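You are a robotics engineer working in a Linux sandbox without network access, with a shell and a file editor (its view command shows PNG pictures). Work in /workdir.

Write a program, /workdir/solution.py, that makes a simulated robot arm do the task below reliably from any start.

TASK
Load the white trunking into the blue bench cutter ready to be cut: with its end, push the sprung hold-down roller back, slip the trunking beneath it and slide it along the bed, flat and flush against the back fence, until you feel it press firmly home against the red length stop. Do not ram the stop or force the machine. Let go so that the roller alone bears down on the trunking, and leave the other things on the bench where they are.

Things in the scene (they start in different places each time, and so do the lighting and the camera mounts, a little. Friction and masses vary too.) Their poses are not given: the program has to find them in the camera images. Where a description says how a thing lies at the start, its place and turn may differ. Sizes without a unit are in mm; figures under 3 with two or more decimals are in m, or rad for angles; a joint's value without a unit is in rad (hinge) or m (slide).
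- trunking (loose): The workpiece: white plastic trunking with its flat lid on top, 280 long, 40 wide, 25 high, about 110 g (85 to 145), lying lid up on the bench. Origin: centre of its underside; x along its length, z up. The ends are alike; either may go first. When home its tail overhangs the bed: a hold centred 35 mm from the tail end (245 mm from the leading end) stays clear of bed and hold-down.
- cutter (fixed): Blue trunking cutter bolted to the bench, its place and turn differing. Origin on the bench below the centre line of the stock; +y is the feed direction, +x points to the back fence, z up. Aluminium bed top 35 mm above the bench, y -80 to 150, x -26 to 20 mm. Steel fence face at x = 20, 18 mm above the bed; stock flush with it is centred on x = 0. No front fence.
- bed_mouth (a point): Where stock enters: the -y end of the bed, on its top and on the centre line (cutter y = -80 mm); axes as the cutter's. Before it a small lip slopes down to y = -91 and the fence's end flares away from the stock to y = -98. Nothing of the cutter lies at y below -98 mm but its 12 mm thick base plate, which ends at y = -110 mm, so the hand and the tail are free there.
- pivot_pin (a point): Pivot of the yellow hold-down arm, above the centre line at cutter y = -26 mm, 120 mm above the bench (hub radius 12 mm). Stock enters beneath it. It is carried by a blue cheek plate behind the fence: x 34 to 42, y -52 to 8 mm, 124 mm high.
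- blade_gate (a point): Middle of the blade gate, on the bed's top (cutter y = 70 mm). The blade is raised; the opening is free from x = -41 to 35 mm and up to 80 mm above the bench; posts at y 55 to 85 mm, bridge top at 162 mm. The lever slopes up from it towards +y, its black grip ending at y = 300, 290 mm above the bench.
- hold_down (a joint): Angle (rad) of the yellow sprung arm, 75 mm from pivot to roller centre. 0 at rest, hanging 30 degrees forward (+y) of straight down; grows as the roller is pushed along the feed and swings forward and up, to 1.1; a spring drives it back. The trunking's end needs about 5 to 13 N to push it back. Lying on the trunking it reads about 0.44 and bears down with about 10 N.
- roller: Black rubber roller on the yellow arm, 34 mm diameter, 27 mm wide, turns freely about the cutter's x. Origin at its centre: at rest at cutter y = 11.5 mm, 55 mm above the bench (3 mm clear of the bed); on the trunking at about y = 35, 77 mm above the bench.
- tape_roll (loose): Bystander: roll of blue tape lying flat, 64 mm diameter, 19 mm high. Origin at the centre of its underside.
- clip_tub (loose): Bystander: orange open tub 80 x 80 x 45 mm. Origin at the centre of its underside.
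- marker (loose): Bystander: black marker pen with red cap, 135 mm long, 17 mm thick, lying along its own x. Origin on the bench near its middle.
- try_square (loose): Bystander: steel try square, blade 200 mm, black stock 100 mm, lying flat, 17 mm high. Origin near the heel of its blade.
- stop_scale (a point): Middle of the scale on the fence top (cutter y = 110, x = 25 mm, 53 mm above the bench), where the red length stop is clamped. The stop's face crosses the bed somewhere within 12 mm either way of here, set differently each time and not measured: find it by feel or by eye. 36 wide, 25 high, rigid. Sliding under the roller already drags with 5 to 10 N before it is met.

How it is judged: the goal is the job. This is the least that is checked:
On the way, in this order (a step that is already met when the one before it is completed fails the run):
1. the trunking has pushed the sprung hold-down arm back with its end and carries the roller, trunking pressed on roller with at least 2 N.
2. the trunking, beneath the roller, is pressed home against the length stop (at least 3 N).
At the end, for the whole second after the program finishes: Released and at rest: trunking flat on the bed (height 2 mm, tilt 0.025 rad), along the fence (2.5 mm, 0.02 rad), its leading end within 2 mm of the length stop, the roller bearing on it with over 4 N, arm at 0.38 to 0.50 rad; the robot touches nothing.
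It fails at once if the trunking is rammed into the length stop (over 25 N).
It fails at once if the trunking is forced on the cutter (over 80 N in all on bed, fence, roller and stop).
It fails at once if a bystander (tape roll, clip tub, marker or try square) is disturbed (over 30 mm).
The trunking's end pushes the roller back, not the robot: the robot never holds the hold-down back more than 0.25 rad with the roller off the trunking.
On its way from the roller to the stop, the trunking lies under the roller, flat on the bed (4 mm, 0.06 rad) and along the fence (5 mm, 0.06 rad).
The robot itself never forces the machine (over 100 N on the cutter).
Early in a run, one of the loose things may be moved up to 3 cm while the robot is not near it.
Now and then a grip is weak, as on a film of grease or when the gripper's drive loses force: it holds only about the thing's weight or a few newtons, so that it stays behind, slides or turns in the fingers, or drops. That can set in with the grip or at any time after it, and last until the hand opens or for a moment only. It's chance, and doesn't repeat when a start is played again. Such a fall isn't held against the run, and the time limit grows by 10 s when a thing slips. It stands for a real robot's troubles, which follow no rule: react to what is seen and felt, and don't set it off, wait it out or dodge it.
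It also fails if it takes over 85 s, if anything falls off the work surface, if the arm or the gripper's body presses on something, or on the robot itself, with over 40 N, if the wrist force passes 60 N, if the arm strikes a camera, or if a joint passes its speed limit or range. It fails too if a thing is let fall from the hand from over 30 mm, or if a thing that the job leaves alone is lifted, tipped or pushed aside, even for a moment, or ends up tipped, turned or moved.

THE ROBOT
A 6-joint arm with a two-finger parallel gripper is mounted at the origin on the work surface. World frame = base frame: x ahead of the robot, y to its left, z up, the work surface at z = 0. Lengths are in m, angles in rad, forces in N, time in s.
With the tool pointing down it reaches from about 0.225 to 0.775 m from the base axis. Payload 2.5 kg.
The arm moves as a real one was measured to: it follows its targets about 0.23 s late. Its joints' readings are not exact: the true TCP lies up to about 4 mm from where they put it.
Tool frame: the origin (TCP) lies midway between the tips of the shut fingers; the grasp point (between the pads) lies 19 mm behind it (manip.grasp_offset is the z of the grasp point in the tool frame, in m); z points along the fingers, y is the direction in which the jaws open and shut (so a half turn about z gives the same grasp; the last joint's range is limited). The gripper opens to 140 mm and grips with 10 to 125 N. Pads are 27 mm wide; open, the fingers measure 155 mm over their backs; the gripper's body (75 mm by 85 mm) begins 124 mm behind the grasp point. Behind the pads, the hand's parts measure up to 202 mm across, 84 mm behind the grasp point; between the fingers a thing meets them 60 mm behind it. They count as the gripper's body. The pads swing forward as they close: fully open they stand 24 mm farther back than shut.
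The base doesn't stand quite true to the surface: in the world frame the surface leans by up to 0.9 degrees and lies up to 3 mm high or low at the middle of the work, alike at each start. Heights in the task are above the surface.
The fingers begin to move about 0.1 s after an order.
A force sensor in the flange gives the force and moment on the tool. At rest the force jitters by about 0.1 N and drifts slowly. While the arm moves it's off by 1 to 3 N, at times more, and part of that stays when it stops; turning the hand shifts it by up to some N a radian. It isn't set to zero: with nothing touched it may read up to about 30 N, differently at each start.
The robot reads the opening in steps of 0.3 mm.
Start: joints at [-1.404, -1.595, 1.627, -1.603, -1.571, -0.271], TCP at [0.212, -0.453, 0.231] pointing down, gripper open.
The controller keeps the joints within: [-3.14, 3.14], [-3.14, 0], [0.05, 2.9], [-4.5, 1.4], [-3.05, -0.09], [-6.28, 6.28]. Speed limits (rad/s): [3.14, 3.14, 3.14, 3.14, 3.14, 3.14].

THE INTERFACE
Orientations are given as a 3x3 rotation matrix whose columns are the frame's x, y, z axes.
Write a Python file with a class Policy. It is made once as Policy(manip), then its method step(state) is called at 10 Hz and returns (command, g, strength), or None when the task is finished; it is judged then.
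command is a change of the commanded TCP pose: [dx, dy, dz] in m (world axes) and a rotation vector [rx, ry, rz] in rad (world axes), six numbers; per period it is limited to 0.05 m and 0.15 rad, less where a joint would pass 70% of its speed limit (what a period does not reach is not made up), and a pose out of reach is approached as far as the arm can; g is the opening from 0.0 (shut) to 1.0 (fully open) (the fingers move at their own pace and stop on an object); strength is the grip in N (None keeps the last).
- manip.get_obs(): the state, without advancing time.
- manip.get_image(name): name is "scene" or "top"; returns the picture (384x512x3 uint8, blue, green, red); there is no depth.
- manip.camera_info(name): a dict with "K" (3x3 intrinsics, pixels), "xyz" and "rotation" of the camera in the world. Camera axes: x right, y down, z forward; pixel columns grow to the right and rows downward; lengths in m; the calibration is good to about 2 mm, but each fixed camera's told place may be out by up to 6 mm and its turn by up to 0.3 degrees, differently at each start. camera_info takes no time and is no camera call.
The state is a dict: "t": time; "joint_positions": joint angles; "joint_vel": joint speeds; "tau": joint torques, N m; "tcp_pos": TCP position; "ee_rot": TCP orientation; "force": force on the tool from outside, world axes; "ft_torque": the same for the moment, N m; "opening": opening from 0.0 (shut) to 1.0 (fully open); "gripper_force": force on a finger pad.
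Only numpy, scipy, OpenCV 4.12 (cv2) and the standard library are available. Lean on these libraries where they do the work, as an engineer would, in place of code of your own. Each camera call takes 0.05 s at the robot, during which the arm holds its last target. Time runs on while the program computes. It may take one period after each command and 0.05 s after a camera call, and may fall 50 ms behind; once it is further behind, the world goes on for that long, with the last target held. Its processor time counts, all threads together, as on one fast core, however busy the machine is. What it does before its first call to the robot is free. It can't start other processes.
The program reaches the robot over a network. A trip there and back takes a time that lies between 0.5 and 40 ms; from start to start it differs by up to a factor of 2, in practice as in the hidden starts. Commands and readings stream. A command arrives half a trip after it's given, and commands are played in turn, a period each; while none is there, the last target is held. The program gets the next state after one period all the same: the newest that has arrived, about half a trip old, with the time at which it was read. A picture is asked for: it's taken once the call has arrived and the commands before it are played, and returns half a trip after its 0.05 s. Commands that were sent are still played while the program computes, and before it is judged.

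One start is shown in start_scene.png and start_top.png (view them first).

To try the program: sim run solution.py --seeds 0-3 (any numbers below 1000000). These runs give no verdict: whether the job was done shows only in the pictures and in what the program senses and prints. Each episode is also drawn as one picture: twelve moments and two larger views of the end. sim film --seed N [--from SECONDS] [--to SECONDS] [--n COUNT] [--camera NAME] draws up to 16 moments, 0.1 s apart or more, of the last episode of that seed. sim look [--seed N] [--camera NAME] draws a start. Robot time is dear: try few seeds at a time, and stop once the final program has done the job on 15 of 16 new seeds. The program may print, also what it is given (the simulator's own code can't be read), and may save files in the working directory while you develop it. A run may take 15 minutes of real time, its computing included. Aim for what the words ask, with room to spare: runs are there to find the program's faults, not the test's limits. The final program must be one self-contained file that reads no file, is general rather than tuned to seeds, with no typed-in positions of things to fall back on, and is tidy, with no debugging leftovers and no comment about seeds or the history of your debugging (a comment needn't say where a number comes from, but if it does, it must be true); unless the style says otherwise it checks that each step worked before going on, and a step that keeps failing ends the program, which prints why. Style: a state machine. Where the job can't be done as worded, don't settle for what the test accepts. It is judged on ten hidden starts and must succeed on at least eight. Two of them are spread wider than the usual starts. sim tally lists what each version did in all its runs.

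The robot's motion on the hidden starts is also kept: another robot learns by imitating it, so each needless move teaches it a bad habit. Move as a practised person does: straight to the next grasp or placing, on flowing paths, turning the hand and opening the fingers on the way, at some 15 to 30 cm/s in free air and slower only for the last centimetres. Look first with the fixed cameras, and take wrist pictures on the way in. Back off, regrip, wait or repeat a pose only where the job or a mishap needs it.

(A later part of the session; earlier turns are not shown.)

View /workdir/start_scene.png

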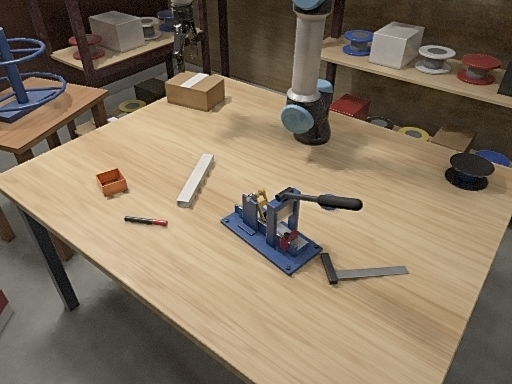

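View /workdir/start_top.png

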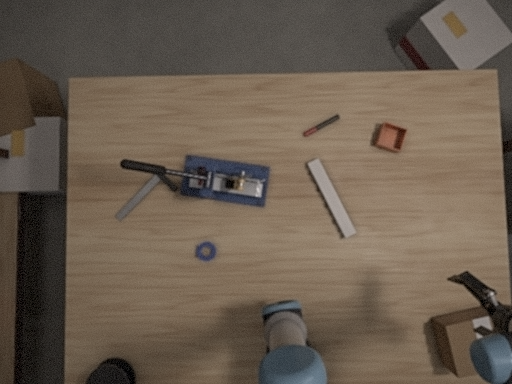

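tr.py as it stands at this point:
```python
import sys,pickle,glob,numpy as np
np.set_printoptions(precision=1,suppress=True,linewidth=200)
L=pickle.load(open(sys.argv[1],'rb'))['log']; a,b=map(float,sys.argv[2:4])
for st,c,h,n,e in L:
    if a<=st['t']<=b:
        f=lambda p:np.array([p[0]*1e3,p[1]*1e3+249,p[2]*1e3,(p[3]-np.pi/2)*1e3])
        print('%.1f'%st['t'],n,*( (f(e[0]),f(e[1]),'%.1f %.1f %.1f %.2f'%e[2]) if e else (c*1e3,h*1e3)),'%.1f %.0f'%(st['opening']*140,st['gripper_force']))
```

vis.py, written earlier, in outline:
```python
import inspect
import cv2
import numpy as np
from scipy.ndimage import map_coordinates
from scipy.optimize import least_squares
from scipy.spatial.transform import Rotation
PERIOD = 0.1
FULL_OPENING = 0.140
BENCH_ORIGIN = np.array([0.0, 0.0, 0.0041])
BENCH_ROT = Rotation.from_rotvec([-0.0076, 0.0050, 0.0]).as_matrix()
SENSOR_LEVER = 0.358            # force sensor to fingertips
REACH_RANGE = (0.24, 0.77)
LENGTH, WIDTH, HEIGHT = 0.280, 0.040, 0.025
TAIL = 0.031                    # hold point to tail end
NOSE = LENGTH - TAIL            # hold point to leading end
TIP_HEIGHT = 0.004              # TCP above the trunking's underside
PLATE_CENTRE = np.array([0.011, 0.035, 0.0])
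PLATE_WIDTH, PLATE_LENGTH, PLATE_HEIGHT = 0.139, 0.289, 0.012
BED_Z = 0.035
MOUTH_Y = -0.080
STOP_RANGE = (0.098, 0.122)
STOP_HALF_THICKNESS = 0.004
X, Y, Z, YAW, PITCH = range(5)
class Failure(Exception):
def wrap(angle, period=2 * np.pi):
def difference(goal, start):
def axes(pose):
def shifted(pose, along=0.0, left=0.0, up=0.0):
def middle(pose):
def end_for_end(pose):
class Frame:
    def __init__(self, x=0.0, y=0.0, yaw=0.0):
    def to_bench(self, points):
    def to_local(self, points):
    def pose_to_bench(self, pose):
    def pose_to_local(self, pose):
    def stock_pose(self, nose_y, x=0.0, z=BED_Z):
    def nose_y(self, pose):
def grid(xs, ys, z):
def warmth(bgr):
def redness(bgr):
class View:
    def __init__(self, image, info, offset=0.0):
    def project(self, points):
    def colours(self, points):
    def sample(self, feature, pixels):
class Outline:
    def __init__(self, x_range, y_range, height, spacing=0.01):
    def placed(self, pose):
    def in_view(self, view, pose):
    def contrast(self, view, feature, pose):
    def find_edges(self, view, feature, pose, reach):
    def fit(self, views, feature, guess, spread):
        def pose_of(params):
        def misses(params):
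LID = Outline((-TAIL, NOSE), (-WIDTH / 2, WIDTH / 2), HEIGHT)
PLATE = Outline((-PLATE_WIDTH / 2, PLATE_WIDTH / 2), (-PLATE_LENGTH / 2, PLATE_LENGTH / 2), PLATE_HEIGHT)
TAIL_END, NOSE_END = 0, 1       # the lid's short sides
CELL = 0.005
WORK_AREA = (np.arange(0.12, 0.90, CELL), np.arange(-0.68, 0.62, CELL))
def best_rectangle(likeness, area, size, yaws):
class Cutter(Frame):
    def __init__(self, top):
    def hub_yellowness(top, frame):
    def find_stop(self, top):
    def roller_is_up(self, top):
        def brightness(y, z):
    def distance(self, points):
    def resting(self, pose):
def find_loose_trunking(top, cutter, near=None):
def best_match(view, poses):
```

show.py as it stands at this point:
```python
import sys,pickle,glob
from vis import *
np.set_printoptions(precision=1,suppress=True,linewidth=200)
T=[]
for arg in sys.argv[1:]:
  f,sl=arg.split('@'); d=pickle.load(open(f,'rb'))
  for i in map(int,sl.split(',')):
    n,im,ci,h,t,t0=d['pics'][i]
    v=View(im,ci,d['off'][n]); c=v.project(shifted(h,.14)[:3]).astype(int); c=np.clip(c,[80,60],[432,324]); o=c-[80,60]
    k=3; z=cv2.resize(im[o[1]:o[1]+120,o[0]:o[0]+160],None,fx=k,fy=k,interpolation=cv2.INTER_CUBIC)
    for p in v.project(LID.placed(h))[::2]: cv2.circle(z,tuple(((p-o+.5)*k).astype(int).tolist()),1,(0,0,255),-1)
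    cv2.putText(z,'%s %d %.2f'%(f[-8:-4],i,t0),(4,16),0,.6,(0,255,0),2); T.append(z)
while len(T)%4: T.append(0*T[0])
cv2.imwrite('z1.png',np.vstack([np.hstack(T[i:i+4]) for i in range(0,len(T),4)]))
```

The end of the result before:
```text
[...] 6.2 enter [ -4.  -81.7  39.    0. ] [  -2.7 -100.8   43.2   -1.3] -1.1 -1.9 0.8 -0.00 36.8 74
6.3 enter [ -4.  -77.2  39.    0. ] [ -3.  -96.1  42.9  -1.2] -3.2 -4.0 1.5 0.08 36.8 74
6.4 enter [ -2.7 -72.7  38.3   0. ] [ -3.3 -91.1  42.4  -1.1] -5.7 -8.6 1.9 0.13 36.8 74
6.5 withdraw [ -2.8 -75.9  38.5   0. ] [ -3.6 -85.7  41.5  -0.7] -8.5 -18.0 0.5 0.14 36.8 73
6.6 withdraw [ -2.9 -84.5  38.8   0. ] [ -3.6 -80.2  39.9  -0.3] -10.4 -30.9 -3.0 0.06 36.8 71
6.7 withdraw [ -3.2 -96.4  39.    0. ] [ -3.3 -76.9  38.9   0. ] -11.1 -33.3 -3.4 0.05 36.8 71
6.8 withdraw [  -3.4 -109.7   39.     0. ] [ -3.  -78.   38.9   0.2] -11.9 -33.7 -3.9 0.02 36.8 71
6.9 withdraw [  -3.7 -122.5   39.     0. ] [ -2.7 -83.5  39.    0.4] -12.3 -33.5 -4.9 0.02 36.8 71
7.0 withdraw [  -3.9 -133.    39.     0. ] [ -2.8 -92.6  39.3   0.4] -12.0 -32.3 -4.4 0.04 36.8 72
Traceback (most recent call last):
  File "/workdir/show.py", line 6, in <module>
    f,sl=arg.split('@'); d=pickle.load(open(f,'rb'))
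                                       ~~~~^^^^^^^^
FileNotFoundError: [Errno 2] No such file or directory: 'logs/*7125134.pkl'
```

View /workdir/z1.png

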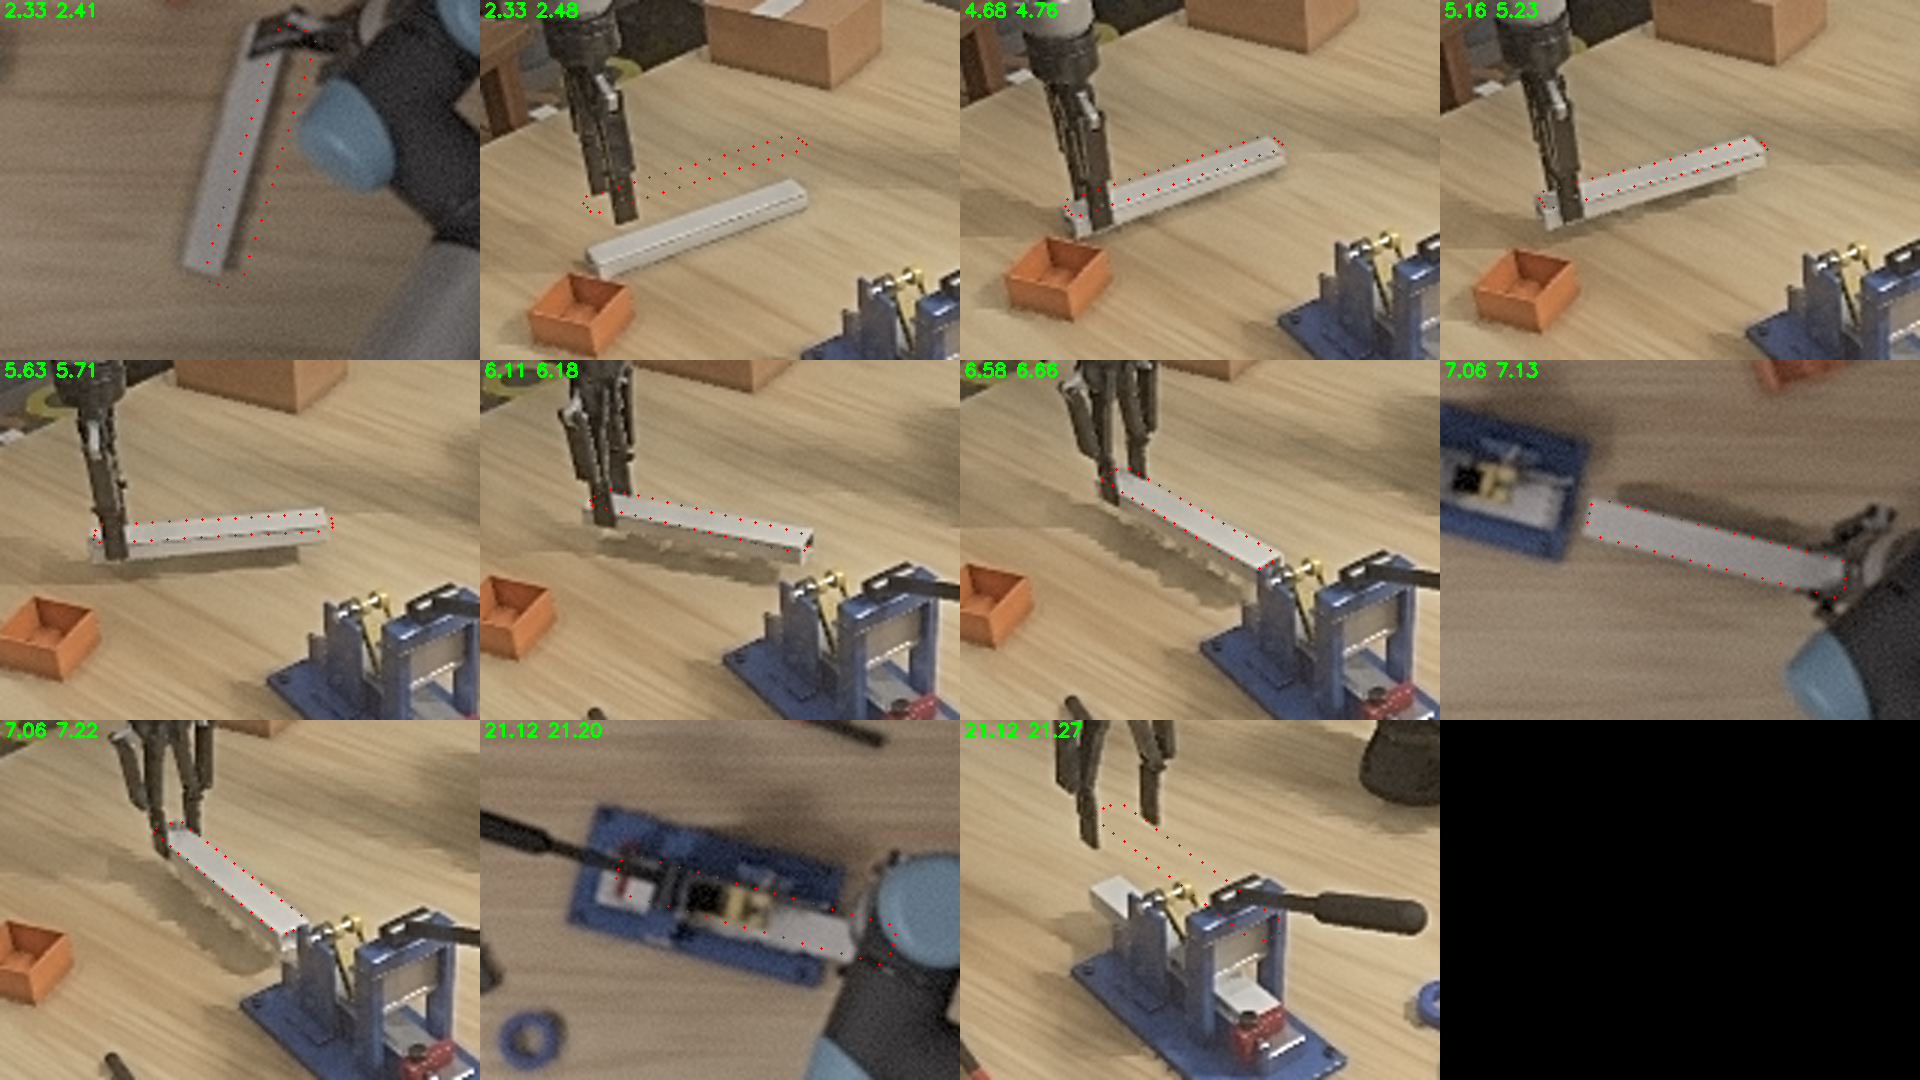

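```bash
cd /workdir; sed -i "s/pickle.load(open(f,'rb'))/pickle.load(open(glob.glob('logs\/*'+f+'.pkl')[0],'rb'))/; s/f\[-8:-4\]/f/" show.py
python3 show.py 7125134@2,3,4,5 9418536@2,3,4,5,6,8,9,10 8686675@2,3,4,5; python3 tr.py logs/*8686675.pkl 3 5;  sim film --seed 3 --from 3.5 --to 8 --n 8
```

View /workdir/z1.png

```text
3.0 grip [ -68.3 -183.9    0.  1007.2] [ -68.3 -183.9    2.2 1007.2] -0.0 0.0 0.0 0.00 75.9 0
3.1 grip [ -68.3 -183.9    0.  1007.2] [ -68.3 -183.9    1.  1007.2] -0.5 -0.0 -0.1 -0.01 75.9 0
3.2 grip [ -68.3 -183.9    0.  1007.2] [ -68.3 -183.9    0.4 1007.3] -0.0 -0.0 -0.0 -0.00 62.0 0
3.3 carry [ -68.3 -183.9    5.  1007.2] [ -68.3 -184.1    0.3 1007.3] -7.4 20.6 6.2 0.37 37.8 45
3.4 carry [ -68.3 -183.9   17.4 1007.2] [ -68.1 -184.2    0.7 1007.2] -0.7 5.8 0.8 0.01 36.8 72
3.5 carry [ -68.3 -183.9   33.5 1007.2] [ -68.3 -183.9    1.2 1007.3] -1.1 -1.4 -0.2 0.02 36.8 71
3.6 carry [ -67.9 -183.6   49.6 1001.4] [ -68.4 -183.7    5.3 1007.2] -0.1 -1.9 -0.3 -0.01 36.8 71
3.7 carry [ -65.1 -181.3   62.   957.8] [ -68.4 -183.8   14.5 1007.2] -1.1 -0.8 -0.4 0.01 36.8 71
3.8 carry [ -60.1 -177.1   67.   878.9] [ -68.2 -183.9   27.3 1005.8] -0.4 -1.5 -0.2 0.02 36.8 71
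3.9 carry [ -53.4 -171.4   67.   773.3] [ -67.3 -183.5   41.2  993.6] -1.3 -0.4 -0.2 0.03 36.8 71
4.1 carry [ -45.5 -164.8   67.   649.6] [ -62.8 -179.8   59.6  925.4] -0.3 -0.6 -0.3 0.01 36.8 71
4.2 carry [ -37.  -157.7   67.   516.5] [ -59.9 -177.2   63.7  876.5] -0.2 -0.9 -0.1 0.01 36.8 71
4.3 carry [ -28.4 -150.5   66.7  382.6] [ -55.  -173.    65.6  798. ] 0.7 -2.0 -0.1 0.00 36.8 71
4.4 carry [ -20.4 -143.7   62.3  256.5] [ -48.4 -167.4   66.4  694.6] -0.5 -0.8 -0.2 0.02 36.8 71
4.5 carry [ -13.4 -137.9   54.6  146.7] [ -40.8 -161.    66.6  575.6] -0.8 -0.6 -0.2 0.02 36.8 71
4.6 carry [  -8.  -133.3   46.4   62.1] [ -32.7 -154.3   65.8  450.1] -1.0 -0.2 -0.2 0.00 36.8 71
4.7 carry [  -4.7 -130.6   40.5   11.1] [ -24.8 -147.7   62.4  327.5] -1.0 -1.2 -0.2 0.00 36.8 71
4.8 carry [  -4. -130.   39.    0.] [ -17.7 -141.7   56.9  216.5] -1.3 -1.4 -0.2 -0.01 36.8 71
4.9 line_up [  -4. -127.   39.    0.] [ -11.9 -136.8   50.3  126. ] -0.1 -2.6 -0.2 0.00 36.8 71
picture: /workdir/pics/part_0_3.png
```

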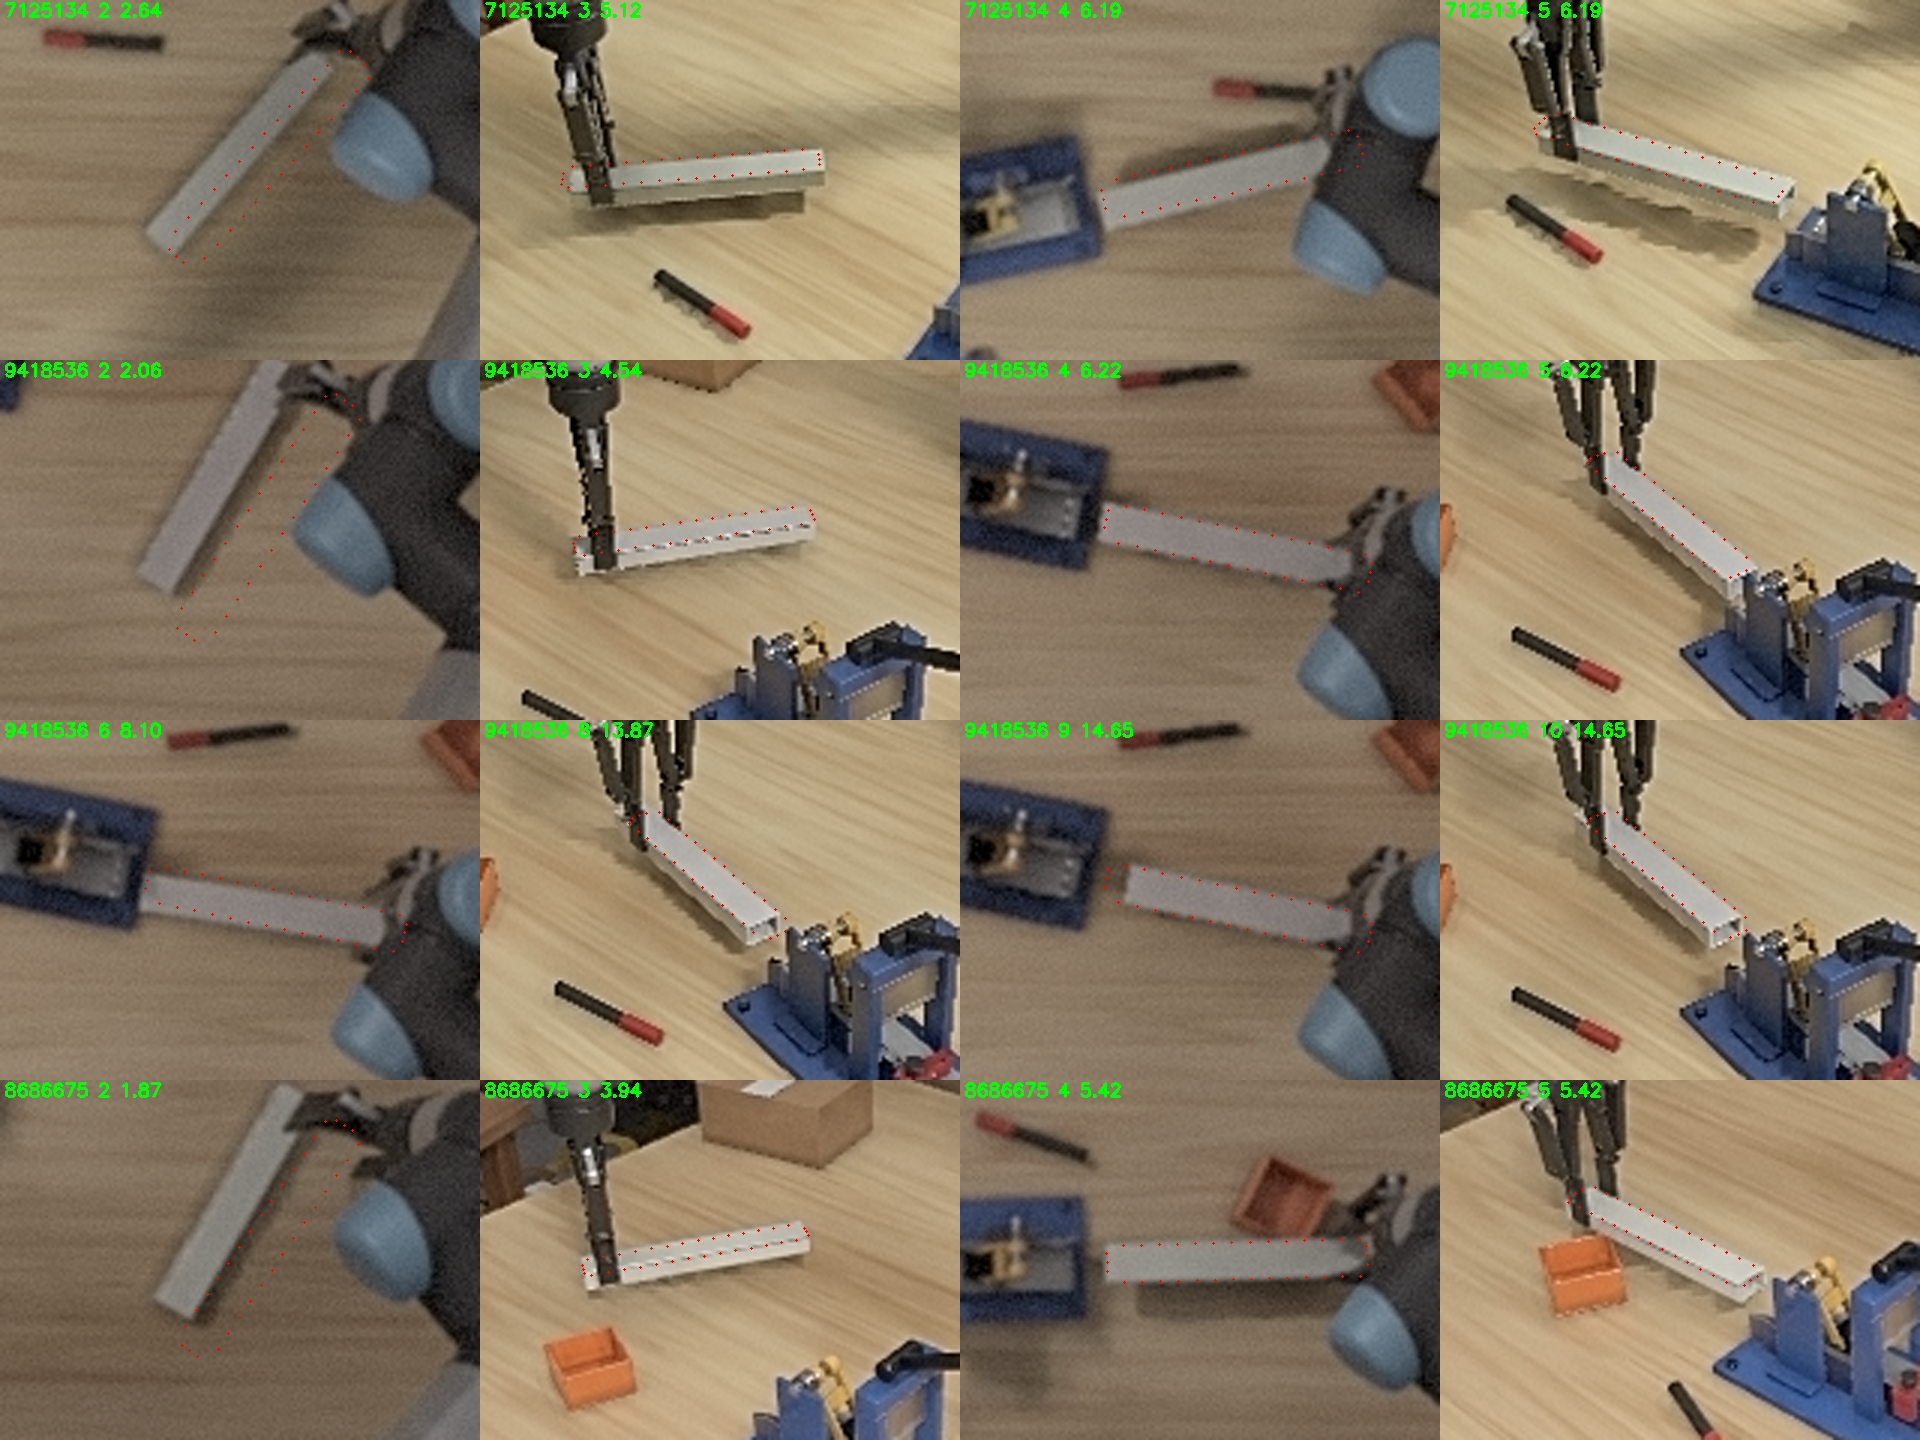

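```bash
cd /workdir; cat > t3.py <<'E'
import sys,pickle,glob
from vis import *
np.set_printoptions(precision=1,suppress=True,linewidth=200)
T=[]
for f,i in (('7125134',4),('9418536',6),('8848945',4),('8686675',4)):
    d=pickle.load(open(glob.glob('logs/*'+f+'.pkl')[0],'rb'))
    n,im,ci,h,t,t0=d['pics'][i]; v=View(im,ci)
    if i==6: h=h*[1,1,0,1,1]
    sh=[shifted(h,a,l) for a in np.arange(-.03,.031,.005) for l in np.arange(-.012,.013,.004)]
    g=best_match(v,sh); p,seen=LID.fit([v],'whiteness',g,[.02,.02,0,.02,0]); print((g-h)*1e3,(p-h)*1e3,seen)
    pts=grid(np.arange(-.04,.29,.0003),np.arange(-.035,.035,.0003),.025)@axes(h).T+h[:3]
    o=np.clip(v.colours(pts)*1.5,0,255).astype(np.uint8); 
    for q in (LID.placed(p)-h[:3])@axes(h): cv2.circle(o,(int((q[0]+.04)/.0003),int((q[1]+.035)/.0003)),2,(0,0,255),-1)
    for q in LID.points: cv2.circle(o,(int((q[0]+.04)/.0003),int((q[1]+.035)/.0003)),1,(0,255,0),-1)
    T.append(o)
cv2.imwrite('z1.png',np.vstack(T))
E
python3 t3.py; python3 tr.py logs/*7125134.pkl 4 7 | cut -c1-120
```

View /workdir/z1.png

```text
[-3.9 -0.9  0.   0.   0. ] [-1.3  6.9  0.  39.4  0. ] [0.  1.  0.9 0.9]
[-1.9 10.6 -0.   0.   0. ] [ 5.1  5.2 -0.  53.3  0. ] [0.2 1.  1.  1. ]
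[1.2 4.9 0.  0.  0. ] [1.9 3.  0.  6.  0. ] [0.7 1.  1.  1. ]
[ 4.2 -4.8  0.   0.   0. ] [2.6 1.9 0.  1.8 0. ] [0.2 1.  1.  1. ]
4.0 reach [ 680.7 -291.5    0.  2428.     0. ] [ 680.6 -291.5    3.2 2428.1    0.1] 75.9 0
4.1 grip [   1.8 -293.4    0.   632.5] [   1.7 -293.4    1.6  632.5] -0.0 0.0 0.0 0.00 75.9 0
4.2 grip [   1.8 -293.4    0.   632.5] [   1.8 -293.4    0.7  632.5] 0.4 -0.2 0.0 -0.01 75.9 0
4.3 grip [   1.8 -293.4    0.   632.5] [   1.8 -293.4    0.3  632.5] 7.1 1.1 4.3 0.03 59.9 1
4.4 carry [   1.8 -293.4    2.9  632.5] [   1.8 -293.9    0.7  632.6] 1.9 5.5 0.2 -0.07 37.1 69
4.5 carry [   1.8 -293.4   10.1  632.5] [   2.  -293.8    0.9  632.4] 0.6 5.4 0.7 -0.05 37.1 70
4.6 carry [   1.8 -293.4   19.5  632.5] [   1.9 -293.6    1.1  632.5] 0.6 -1.4 -0.2 0.00 37.1 69
4.7 carry [   1.7 -291.8   28.9  626. ] [   1.7 -293.3    3.4  632.5] 0.3 -2.3 -0.2 0.00 37.1 69
4.8 carry [   1.3 -279.7   36.1  579.2] [   1.7 -293.3    8.9  632.4] -0.0 -2.3 -0.2 0.01 37.1 69
4.9 carry [   0.6 -258.7   39.   497.9] [   1.7 -292.9   16.5  630.4] 0.6 -2.5 -0.2 0.01 37.1 69
5.0 carry [  -0.4 -232.    39.   394.8] [   1.6 -289.4   24.6  615.5] 2.1 -0.5 -0.2 0.02 37.1 69
5.1 carry [  -1.4 -203.1   39.   282.8] [   1.4 -279.6   31.3  576.2] 2.0 -1.0 -0.2 0.03 37.1 69
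5.3 carry [  -2.4 -175.1   39.   174.5] [   0.7 -250.    37.2  464.8] 1.6 -1.6 -0.2 0.02 37.1 69
5.4 carry [  -3.2 -151.4   39.    82.8] [   0.1 -233.1   38.3  397.7] 2.2 -3.0 -0.1 0.02 37.1 69
5.5 carry [  -3.8 -135.3   39.    20.5] [  -0.5 -210.9   38.7  311.9] 1.6 -1.6 -0.1 0.02 37.1 69
5.6 carry [  -4. -130.   39.    0.] [  -1.2 -186.5   39.   219. ] -0.1 -2.1 -0.1 -0.00 37.1 69
5.7 line_up [  -4. -127.   39.    0.] [  -2.  -164.2   39.1  133.8] 0.9 -2.5 -0.1 0.01 37.1 69
5.8 line_up [  -4. -124.   39.    0.] [  -2.8 -147.5   39.1   70.2] 0.2 -2.3 -0.1 0.02 37.1 69
5.9 line_up [  -4. -121.   39.    0.] [  -3.4 -137.2   39.    33. ] 0.6 -2.3 -0.1 0.02 37.1 69
6.0 line_up [  -4. -118.   39.    0.] [  -3.7 -130.8   39.    14.6] 1.6 -1.5 0.0 0.02 37.1 69
6.1 line_up [  -4. -115.   39.    0.] [  -3.9 -126.4   39.     6.3] 1.1 -1.4 -0.1 0.02 37.1 69
6.2 enter [  -4.  -103.5   39.    15.8] [  -3.7 -115.7   38.9   42.2] -0.0 0.0 0.0 0.00 37.1 69
6.4 enter [ -4.  -99.   39.    6.3] [  -4.  -109.4   38.9   39.6] 0.4 0.1 0.1 0.01 37.1 69
6.5 enter [ -4.  -94.5  39.    2.5] [  -4.  -107.5   38.9   33.3] 0.4 0.2 0.0 0.02 37.1 69
6.6 enter [ -4. -90.  39.   1.] [  -4.1 -104.4   38.9   22.5] 0.9 0.5 0.0 0.03 37.1 69
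6.7 enter [ -4.  -85.5  39.    0.4] [  -4.  -100.5   38.9   13.3] 1.4 0.9 0.0 0.02 37.1 69
6.8 enter [ -4.  -81.   39.    0.2] [ -4.1 -96.3  38.9   7.2] -0.1 -0.8 0.0 0.01 37.1 69
6.9 enter [ -3.5 -76.5  39.    0.2] [ -4.  -91.9  38.9   3.8] 0.1 0.5 -0.0 0.00 37.1 69
```

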